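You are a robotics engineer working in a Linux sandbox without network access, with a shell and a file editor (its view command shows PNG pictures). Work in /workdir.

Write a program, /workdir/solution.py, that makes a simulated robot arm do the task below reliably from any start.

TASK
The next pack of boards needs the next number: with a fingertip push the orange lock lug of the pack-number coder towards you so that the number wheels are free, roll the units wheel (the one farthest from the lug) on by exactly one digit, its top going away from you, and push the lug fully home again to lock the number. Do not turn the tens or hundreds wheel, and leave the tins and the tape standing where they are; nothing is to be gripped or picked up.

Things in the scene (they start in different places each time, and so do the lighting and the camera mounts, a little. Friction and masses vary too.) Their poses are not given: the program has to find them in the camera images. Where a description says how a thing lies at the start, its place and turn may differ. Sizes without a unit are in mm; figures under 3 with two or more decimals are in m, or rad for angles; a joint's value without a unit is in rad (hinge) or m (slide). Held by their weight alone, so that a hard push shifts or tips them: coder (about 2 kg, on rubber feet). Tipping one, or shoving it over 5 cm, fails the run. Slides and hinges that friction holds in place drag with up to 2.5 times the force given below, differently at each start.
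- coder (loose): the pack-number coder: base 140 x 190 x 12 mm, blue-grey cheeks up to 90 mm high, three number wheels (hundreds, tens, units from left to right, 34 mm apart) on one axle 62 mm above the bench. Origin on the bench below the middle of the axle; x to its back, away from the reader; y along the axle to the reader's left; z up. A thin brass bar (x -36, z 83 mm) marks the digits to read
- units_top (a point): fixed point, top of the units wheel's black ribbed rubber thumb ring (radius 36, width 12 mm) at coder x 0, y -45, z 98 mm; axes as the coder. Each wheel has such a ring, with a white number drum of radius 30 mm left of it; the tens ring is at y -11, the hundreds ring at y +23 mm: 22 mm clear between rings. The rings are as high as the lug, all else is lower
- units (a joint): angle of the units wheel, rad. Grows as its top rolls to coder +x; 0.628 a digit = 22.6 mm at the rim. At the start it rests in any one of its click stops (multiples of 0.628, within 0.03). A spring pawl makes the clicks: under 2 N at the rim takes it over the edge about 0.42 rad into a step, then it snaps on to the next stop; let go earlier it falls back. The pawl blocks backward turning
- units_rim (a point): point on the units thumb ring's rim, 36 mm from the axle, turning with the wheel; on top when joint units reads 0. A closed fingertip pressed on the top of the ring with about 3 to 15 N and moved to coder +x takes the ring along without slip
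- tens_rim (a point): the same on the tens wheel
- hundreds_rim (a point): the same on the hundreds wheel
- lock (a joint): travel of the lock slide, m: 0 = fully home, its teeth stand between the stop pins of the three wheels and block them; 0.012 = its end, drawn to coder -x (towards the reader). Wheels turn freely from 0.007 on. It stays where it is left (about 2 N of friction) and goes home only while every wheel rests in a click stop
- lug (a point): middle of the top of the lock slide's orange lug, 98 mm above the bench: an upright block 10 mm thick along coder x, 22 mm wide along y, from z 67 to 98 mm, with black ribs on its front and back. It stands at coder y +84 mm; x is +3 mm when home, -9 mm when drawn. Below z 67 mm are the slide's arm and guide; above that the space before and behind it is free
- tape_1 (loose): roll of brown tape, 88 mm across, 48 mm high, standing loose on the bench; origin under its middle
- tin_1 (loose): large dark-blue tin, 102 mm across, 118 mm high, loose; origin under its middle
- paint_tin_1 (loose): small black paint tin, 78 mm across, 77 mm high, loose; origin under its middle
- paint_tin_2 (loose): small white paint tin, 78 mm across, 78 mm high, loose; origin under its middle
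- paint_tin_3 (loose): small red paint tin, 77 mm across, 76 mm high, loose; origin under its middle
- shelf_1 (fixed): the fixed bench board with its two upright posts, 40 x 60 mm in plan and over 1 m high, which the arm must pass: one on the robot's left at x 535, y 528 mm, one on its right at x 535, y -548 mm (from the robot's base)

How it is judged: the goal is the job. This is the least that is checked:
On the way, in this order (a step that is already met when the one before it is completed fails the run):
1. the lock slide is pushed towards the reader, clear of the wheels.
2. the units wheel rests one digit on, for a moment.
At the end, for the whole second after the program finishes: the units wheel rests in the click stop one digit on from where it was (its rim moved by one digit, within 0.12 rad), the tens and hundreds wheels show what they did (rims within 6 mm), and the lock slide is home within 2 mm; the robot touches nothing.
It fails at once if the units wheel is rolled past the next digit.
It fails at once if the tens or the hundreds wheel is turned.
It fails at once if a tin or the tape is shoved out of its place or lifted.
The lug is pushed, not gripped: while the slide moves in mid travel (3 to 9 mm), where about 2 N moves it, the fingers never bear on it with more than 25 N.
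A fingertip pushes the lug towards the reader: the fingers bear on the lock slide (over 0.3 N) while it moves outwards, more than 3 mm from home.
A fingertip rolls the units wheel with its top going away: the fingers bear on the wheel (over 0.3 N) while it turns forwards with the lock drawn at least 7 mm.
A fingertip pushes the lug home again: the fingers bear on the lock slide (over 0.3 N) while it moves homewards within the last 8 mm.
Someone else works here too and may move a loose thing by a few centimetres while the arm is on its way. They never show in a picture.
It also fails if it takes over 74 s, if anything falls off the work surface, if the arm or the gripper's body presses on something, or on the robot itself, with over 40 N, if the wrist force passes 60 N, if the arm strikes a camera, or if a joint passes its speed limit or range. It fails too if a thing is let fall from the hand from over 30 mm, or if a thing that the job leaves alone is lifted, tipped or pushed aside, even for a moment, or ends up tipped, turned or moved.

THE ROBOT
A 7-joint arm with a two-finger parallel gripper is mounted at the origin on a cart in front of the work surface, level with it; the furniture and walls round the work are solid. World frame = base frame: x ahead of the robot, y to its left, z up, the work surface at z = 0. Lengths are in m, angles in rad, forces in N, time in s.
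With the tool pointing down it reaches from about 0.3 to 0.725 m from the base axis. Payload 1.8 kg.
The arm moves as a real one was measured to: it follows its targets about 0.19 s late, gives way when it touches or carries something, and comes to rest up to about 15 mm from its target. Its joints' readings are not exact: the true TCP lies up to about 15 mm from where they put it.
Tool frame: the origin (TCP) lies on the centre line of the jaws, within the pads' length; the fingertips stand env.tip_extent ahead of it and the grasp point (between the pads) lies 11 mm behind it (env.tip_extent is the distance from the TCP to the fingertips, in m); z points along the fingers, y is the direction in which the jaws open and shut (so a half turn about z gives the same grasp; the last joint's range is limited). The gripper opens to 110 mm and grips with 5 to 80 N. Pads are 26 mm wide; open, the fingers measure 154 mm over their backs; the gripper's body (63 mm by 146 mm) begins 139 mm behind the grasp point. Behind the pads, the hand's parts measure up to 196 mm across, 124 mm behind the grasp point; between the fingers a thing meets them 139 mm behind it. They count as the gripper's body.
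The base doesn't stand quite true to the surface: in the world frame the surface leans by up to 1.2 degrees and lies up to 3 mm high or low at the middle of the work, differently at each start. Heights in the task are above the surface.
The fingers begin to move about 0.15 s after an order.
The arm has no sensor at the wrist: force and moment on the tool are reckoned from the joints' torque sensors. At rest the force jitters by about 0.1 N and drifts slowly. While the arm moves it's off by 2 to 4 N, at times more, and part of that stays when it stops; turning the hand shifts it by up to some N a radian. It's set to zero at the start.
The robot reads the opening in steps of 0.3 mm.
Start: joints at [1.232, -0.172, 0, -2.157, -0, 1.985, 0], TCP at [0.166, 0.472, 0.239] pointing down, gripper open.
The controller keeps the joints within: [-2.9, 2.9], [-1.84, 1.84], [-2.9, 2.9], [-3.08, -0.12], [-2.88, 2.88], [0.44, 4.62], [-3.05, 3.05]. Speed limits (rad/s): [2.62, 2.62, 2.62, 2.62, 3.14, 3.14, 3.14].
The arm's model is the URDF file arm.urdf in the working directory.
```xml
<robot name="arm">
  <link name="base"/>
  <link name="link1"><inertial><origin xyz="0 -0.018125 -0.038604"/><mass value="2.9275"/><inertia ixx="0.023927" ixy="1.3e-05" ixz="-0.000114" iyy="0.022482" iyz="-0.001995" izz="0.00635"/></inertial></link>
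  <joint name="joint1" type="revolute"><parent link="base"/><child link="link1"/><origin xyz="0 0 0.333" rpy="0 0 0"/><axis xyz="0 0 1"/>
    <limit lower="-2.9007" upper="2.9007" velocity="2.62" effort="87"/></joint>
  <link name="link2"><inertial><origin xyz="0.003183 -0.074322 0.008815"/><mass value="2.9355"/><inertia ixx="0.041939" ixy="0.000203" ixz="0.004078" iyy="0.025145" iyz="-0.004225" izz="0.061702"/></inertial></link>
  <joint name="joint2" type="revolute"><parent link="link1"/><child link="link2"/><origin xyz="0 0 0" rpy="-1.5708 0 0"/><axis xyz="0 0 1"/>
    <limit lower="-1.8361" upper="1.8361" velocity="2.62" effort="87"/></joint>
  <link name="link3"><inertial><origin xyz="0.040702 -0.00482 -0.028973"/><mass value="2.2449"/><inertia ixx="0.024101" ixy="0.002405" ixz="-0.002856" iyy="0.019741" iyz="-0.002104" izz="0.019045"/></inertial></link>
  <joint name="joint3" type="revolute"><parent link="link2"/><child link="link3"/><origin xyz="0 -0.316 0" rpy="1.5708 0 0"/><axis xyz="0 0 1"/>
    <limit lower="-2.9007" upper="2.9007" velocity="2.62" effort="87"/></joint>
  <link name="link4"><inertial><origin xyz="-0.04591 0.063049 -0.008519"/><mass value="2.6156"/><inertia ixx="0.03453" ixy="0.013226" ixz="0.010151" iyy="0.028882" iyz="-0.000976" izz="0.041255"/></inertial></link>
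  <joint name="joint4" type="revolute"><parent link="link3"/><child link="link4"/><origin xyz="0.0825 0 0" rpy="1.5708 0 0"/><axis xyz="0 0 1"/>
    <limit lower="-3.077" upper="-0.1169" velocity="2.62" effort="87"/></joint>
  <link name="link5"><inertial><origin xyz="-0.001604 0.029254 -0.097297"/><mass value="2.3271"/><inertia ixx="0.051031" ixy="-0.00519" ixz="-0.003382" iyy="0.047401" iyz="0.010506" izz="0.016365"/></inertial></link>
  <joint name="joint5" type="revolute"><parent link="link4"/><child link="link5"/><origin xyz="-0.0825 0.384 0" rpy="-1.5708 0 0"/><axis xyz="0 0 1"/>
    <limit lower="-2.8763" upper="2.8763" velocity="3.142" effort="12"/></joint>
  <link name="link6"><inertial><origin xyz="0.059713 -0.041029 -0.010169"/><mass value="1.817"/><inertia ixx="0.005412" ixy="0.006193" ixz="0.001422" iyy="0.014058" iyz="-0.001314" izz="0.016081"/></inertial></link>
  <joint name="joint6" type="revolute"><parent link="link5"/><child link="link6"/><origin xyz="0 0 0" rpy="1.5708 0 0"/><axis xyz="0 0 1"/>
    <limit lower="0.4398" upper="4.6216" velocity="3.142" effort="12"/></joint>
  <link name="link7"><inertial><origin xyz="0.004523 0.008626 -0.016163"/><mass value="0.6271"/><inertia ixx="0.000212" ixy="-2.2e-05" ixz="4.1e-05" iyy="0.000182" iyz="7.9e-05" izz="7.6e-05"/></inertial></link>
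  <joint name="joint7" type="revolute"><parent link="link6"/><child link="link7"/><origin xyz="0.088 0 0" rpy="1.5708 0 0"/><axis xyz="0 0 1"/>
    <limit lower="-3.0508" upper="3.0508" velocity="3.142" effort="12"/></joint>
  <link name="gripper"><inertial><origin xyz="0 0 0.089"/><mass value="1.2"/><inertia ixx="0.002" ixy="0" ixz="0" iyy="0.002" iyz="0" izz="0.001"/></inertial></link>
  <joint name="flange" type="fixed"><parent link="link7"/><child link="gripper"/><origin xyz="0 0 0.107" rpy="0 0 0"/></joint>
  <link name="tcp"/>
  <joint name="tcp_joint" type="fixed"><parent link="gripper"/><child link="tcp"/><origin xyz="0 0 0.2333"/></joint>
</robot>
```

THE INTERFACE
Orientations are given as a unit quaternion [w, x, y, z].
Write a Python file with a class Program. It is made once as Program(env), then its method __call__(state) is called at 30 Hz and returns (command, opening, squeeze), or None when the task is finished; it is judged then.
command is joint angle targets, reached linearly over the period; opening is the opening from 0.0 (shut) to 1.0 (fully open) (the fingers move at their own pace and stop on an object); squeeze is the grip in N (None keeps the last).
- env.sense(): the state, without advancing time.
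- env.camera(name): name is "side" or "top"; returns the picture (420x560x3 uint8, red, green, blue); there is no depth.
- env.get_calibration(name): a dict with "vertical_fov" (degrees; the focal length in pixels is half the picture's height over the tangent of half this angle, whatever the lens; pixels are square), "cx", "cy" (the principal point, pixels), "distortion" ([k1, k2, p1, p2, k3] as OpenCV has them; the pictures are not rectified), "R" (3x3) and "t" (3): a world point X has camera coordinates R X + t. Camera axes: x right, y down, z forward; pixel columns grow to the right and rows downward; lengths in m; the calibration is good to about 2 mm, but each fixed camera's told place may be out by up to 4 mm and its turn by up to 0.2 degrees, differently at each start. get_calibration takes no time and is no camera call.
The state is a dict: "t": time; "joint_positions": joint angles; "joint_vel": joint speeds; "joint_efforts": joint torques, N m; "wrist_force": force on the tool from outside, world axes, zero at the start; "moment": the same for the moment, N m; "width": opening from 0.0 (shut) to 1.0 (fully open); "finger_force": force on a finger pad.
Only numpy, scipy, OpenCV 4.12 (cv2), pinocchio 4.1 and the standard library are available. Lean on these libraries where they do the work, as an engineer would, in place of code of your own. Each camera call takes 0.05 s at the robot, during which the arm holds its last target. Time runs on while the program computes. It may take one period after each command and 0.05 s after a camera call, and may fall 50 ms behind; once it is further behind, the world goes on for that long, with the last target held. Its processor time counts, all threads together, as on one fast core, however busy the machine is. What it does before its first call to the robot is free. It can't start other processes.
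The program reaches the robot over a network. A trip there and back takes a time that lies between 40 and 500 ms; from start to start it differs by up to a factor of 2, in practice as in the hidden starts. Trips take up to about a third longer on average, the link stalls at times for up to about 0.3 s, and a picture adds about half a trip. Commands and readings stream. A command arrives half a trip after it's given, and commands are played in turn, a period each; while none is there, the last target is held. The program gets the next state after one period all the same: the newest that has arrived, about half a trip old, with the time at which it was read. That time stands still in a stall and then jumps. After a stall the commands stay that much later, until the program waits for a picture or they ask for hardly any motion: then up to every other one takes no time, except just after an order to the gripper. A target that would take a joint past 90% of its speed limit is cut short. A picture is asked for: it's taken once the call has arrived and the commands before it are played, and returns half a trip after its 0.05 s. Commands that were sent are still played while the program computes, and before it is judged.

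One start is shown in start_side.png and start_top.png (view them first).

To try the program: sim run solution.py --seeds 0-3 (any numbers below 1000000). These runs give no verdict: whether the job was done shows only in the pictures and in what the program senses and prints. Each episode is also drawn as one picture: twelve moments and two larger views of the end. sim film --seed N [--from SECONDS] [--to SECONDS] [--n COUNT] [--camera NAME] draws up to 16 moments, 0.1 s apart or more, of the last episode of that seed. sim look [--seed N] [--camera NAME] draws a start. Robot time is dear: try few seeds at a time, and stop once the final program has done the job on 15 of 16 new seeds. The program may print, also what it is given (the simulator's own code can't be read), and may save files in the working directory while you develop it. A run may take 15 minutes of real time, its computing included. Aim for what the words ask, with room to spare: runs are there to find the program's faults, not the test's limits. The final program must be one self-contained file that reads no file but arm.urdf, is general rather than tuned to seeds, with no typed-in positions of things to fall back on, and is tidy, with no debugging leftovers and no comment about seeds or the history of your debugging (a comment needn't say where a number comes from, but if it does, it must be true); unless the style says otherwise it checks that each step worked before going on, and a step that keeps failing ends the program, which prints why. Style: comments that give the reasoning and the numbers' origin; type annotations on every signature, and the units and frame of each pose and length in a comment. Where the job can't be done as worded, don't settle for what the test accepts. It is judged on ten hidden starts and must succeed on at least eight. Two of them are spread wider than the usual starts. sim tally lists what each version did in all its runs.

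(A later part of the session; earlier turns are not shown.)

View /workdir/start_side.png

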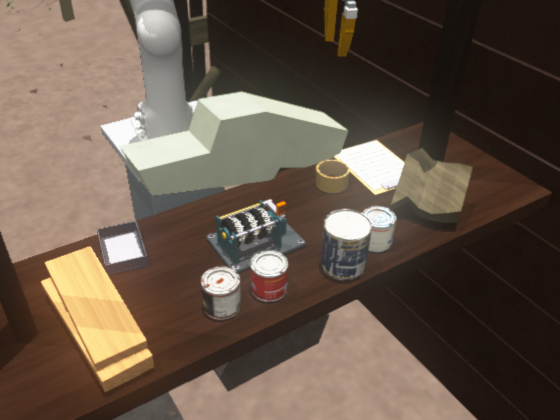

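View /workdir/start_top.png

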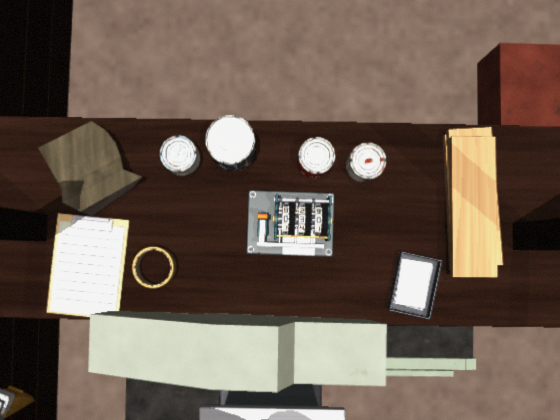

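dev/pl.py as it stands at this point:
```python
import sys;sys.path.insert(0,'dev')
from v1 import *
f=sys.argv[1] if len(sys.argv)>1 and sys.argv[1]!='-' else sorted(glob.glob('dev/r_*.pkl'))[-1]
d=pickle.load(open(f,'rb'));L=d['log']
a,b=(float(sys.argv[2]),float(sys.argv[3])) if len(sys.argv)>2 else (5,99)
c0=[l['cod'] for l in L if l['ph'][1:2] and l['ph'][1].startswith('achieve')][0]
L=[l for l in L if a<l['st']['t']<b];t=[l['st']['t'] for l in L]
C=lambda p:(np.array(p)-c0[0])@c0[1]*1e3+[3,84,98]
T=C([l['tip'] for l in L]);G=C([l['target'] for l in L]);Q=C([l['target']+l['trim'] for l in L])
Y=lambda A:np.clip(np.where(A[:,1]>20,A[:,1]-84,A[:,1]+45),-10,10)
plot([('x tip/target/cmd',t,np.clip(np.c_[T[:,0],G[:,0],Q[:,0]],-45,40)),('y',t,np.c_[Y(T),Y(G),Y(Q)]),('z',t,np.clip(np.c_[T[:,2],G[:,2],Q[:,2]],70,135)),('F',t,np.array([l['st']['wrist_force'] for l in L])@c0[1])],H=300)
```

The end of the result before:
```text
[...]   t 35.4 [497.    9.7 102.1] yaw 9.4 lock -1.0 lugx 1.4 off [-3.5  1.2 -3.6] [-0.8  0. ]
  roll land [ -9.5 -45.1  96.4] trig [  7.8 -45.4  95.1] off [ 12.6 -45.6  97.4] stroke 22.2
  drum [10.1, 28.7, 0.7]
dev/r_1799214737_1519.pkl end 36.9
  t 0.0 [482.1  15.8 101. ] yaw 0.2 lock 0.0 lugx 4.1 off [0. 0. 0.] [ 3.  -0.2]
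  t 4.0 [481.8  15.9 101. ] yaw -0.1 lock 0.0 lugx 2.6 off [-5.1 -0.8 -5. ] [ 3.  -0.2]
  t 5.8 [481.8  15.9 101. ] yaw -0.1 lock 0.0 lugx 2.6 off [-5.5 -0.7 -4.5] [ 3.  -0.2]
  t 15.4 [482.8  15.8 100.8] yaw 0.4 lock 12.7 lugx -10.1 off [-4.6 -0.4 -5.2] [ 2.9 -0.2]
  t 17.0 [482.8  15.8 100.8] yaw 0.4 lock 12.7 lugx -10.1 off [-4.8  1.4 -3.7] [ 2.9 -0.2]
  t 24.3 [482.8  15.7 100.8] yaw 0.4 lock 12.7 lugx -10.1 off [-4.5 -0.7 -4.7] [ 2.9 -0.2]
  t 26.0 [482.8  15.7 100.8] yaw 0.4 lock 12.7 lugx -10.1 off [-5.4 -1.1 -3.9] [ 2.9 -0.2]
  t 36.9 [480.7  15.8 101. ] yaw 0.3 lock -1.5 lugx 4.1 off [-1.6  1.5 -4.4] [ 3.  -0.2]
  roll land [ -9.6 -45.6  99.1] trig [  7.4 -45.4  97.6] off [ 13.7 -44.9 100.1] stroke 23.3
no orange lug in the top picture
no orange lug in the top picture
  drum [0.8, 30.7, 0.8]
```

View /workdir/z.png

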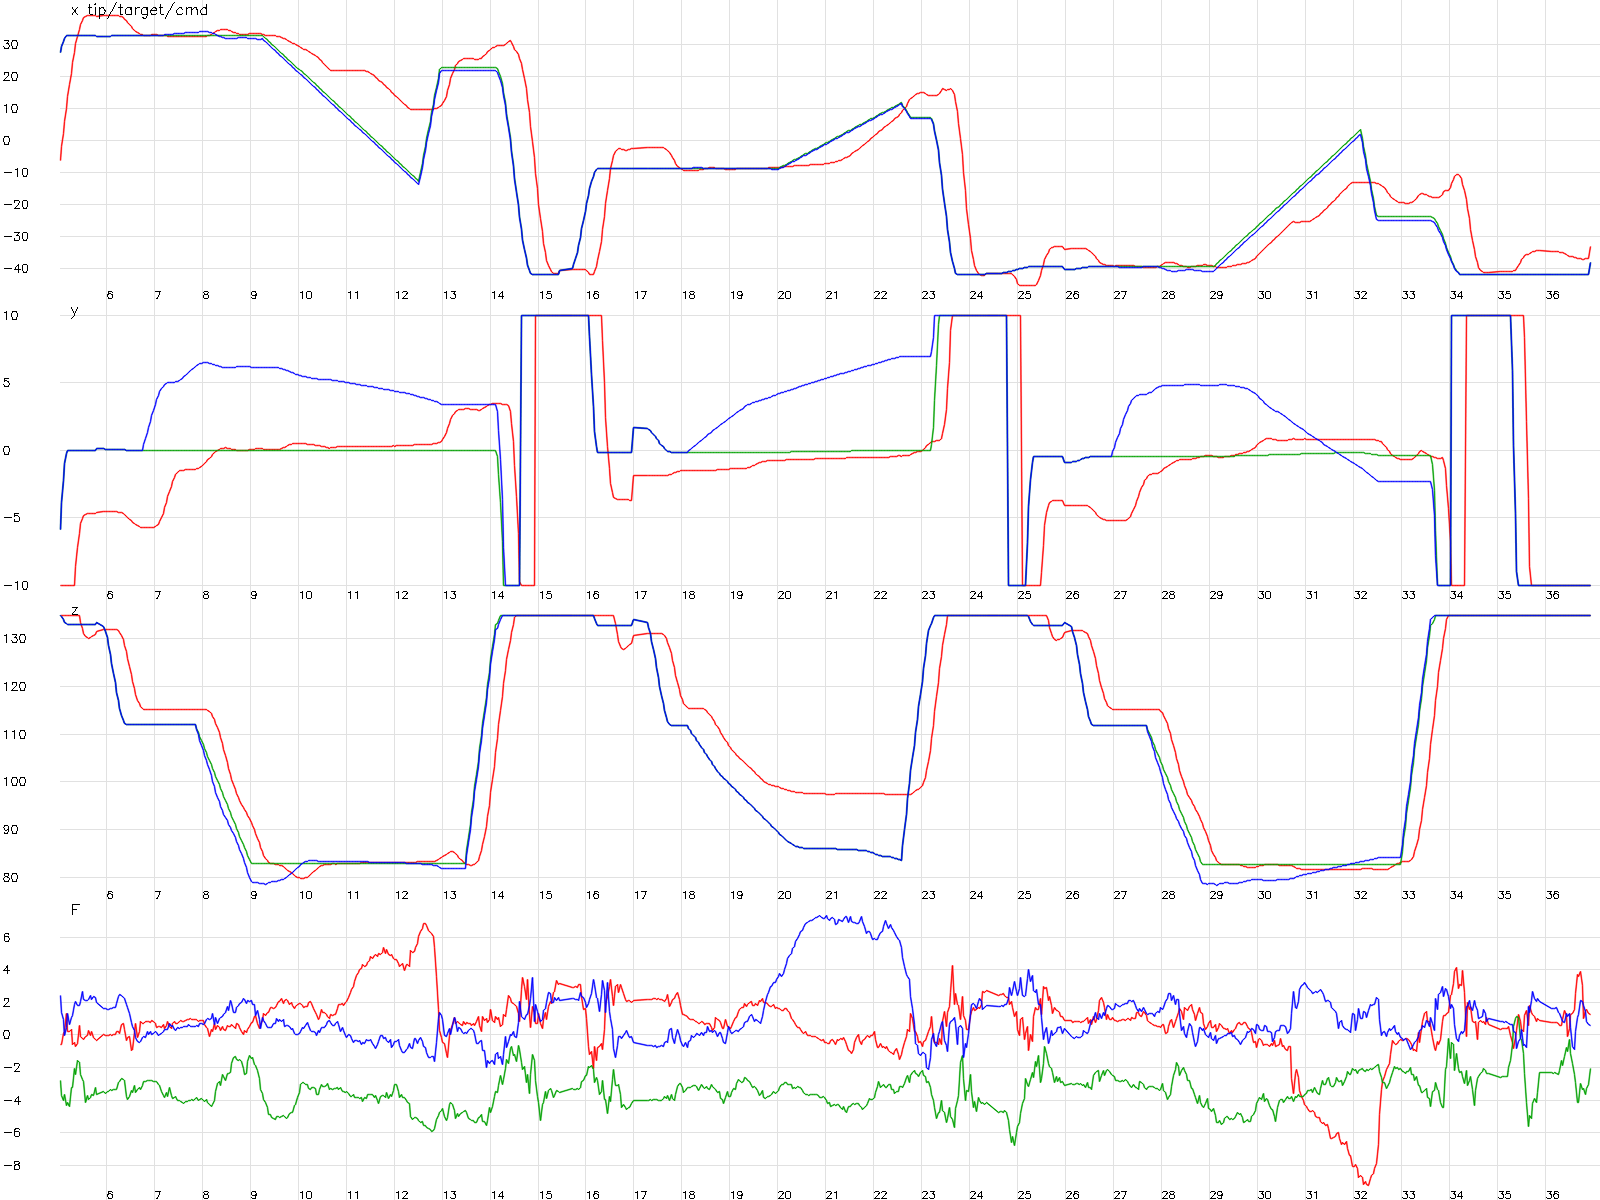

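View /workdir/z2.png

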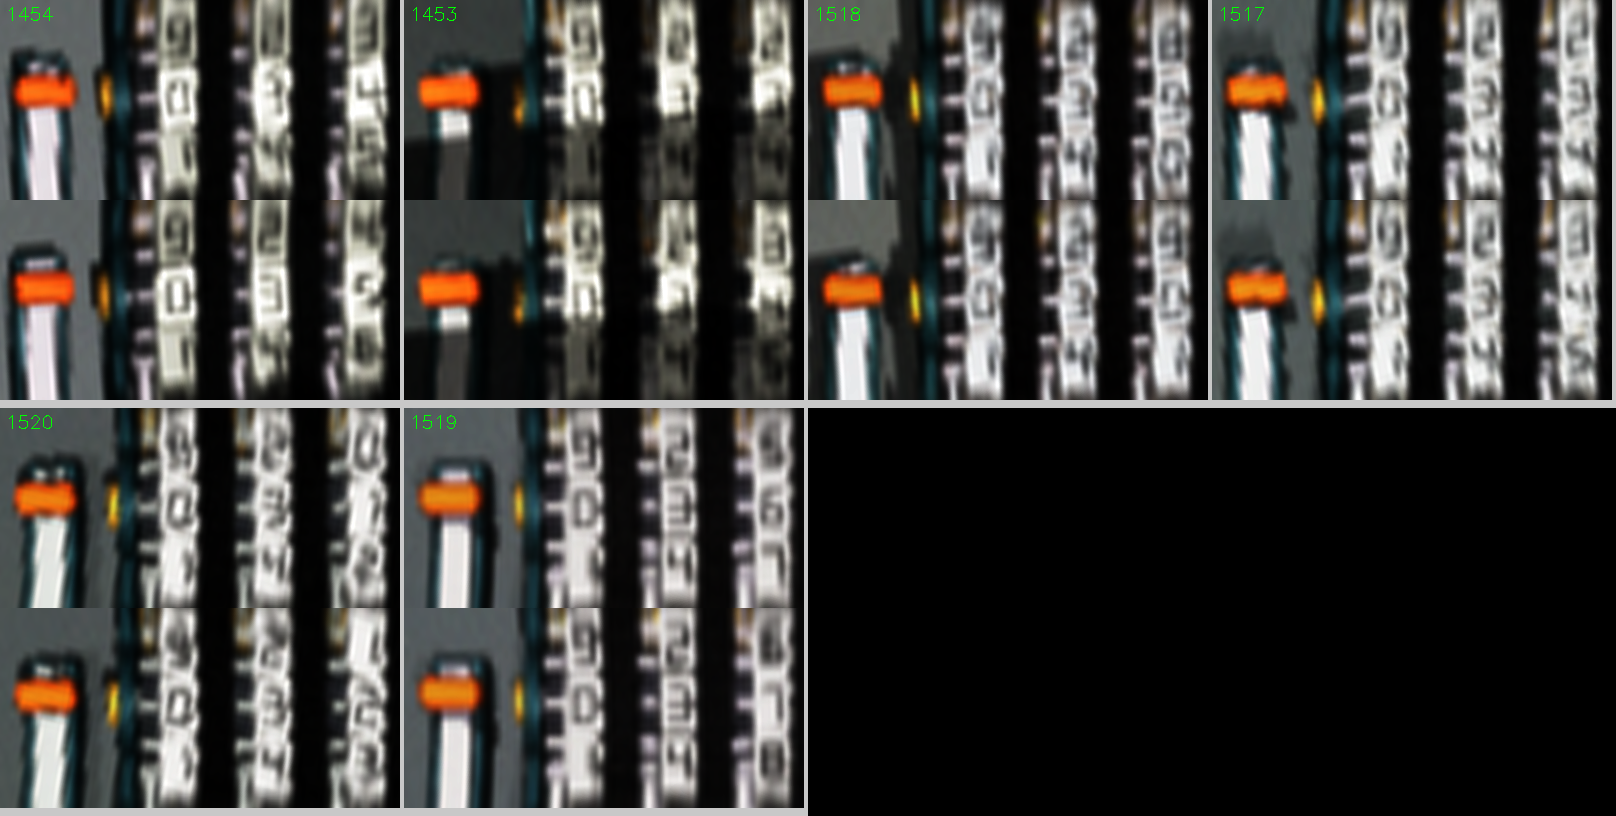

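```bash
cd /workdir; python3 dev/pl.py dev/r_1799214627_1454.pkl 6 18;  python3 -c "
import pickle,glob,cv2,numpy as np
d=pickle.load(open('dev/r_1799214737_1519.pkl','rb'))
T=[p[1][170:330,180:360,::-1] for p in d['pics'] if p[0]=='top'];T+=[T[0]*0]*(8-len(T))
for p in d['pics']:
  if p[0]=='top':
    h=cv2.cvtColor(p[1],cv2.COLOR_RGB2HSV);m=cv2.inRange(h,(5,130,100),(17,255,255));n,l,st,c=cv2.connectedComponentsWithStats(m)
    print([(s.tolist(),np.median(h[l==i],0)) for i,s in enumerate(st) if 15<s[4]<300 and 200<s[0]<280 and 200<s[1]<280])
cv2.imwrite('z2.png',cv2.resize(np.vstack([np.hstack(T[:4]),np.hstack(T[4:])]),None,fx=2.4,fy=2.4,interpolation=2))"
```

View /workdir/z.png

View /workdir/z2.png

```text
[([215, 246, 11, 6, 26], array([ 15. , 175.5, 228. ]))]
[([215, 246, 11, 6, 27], array([ 15., 175., 226.]))]
[([215, 252, 11, 5, 25], array([ 13., 170., 209.]))]
[([215, 252, 11, 5, 25], array([ 13., 168., 209.]))]
[([215, 246, 11, 6, 24], array([ 15. , 178. , 229.5]))]
[([215, 246, 11, 6, 24], array([ 15. , 177.5, 230.5]))]
[([215, 246, 11, 6, 25], array([ 14., 177., 229.]))]
```

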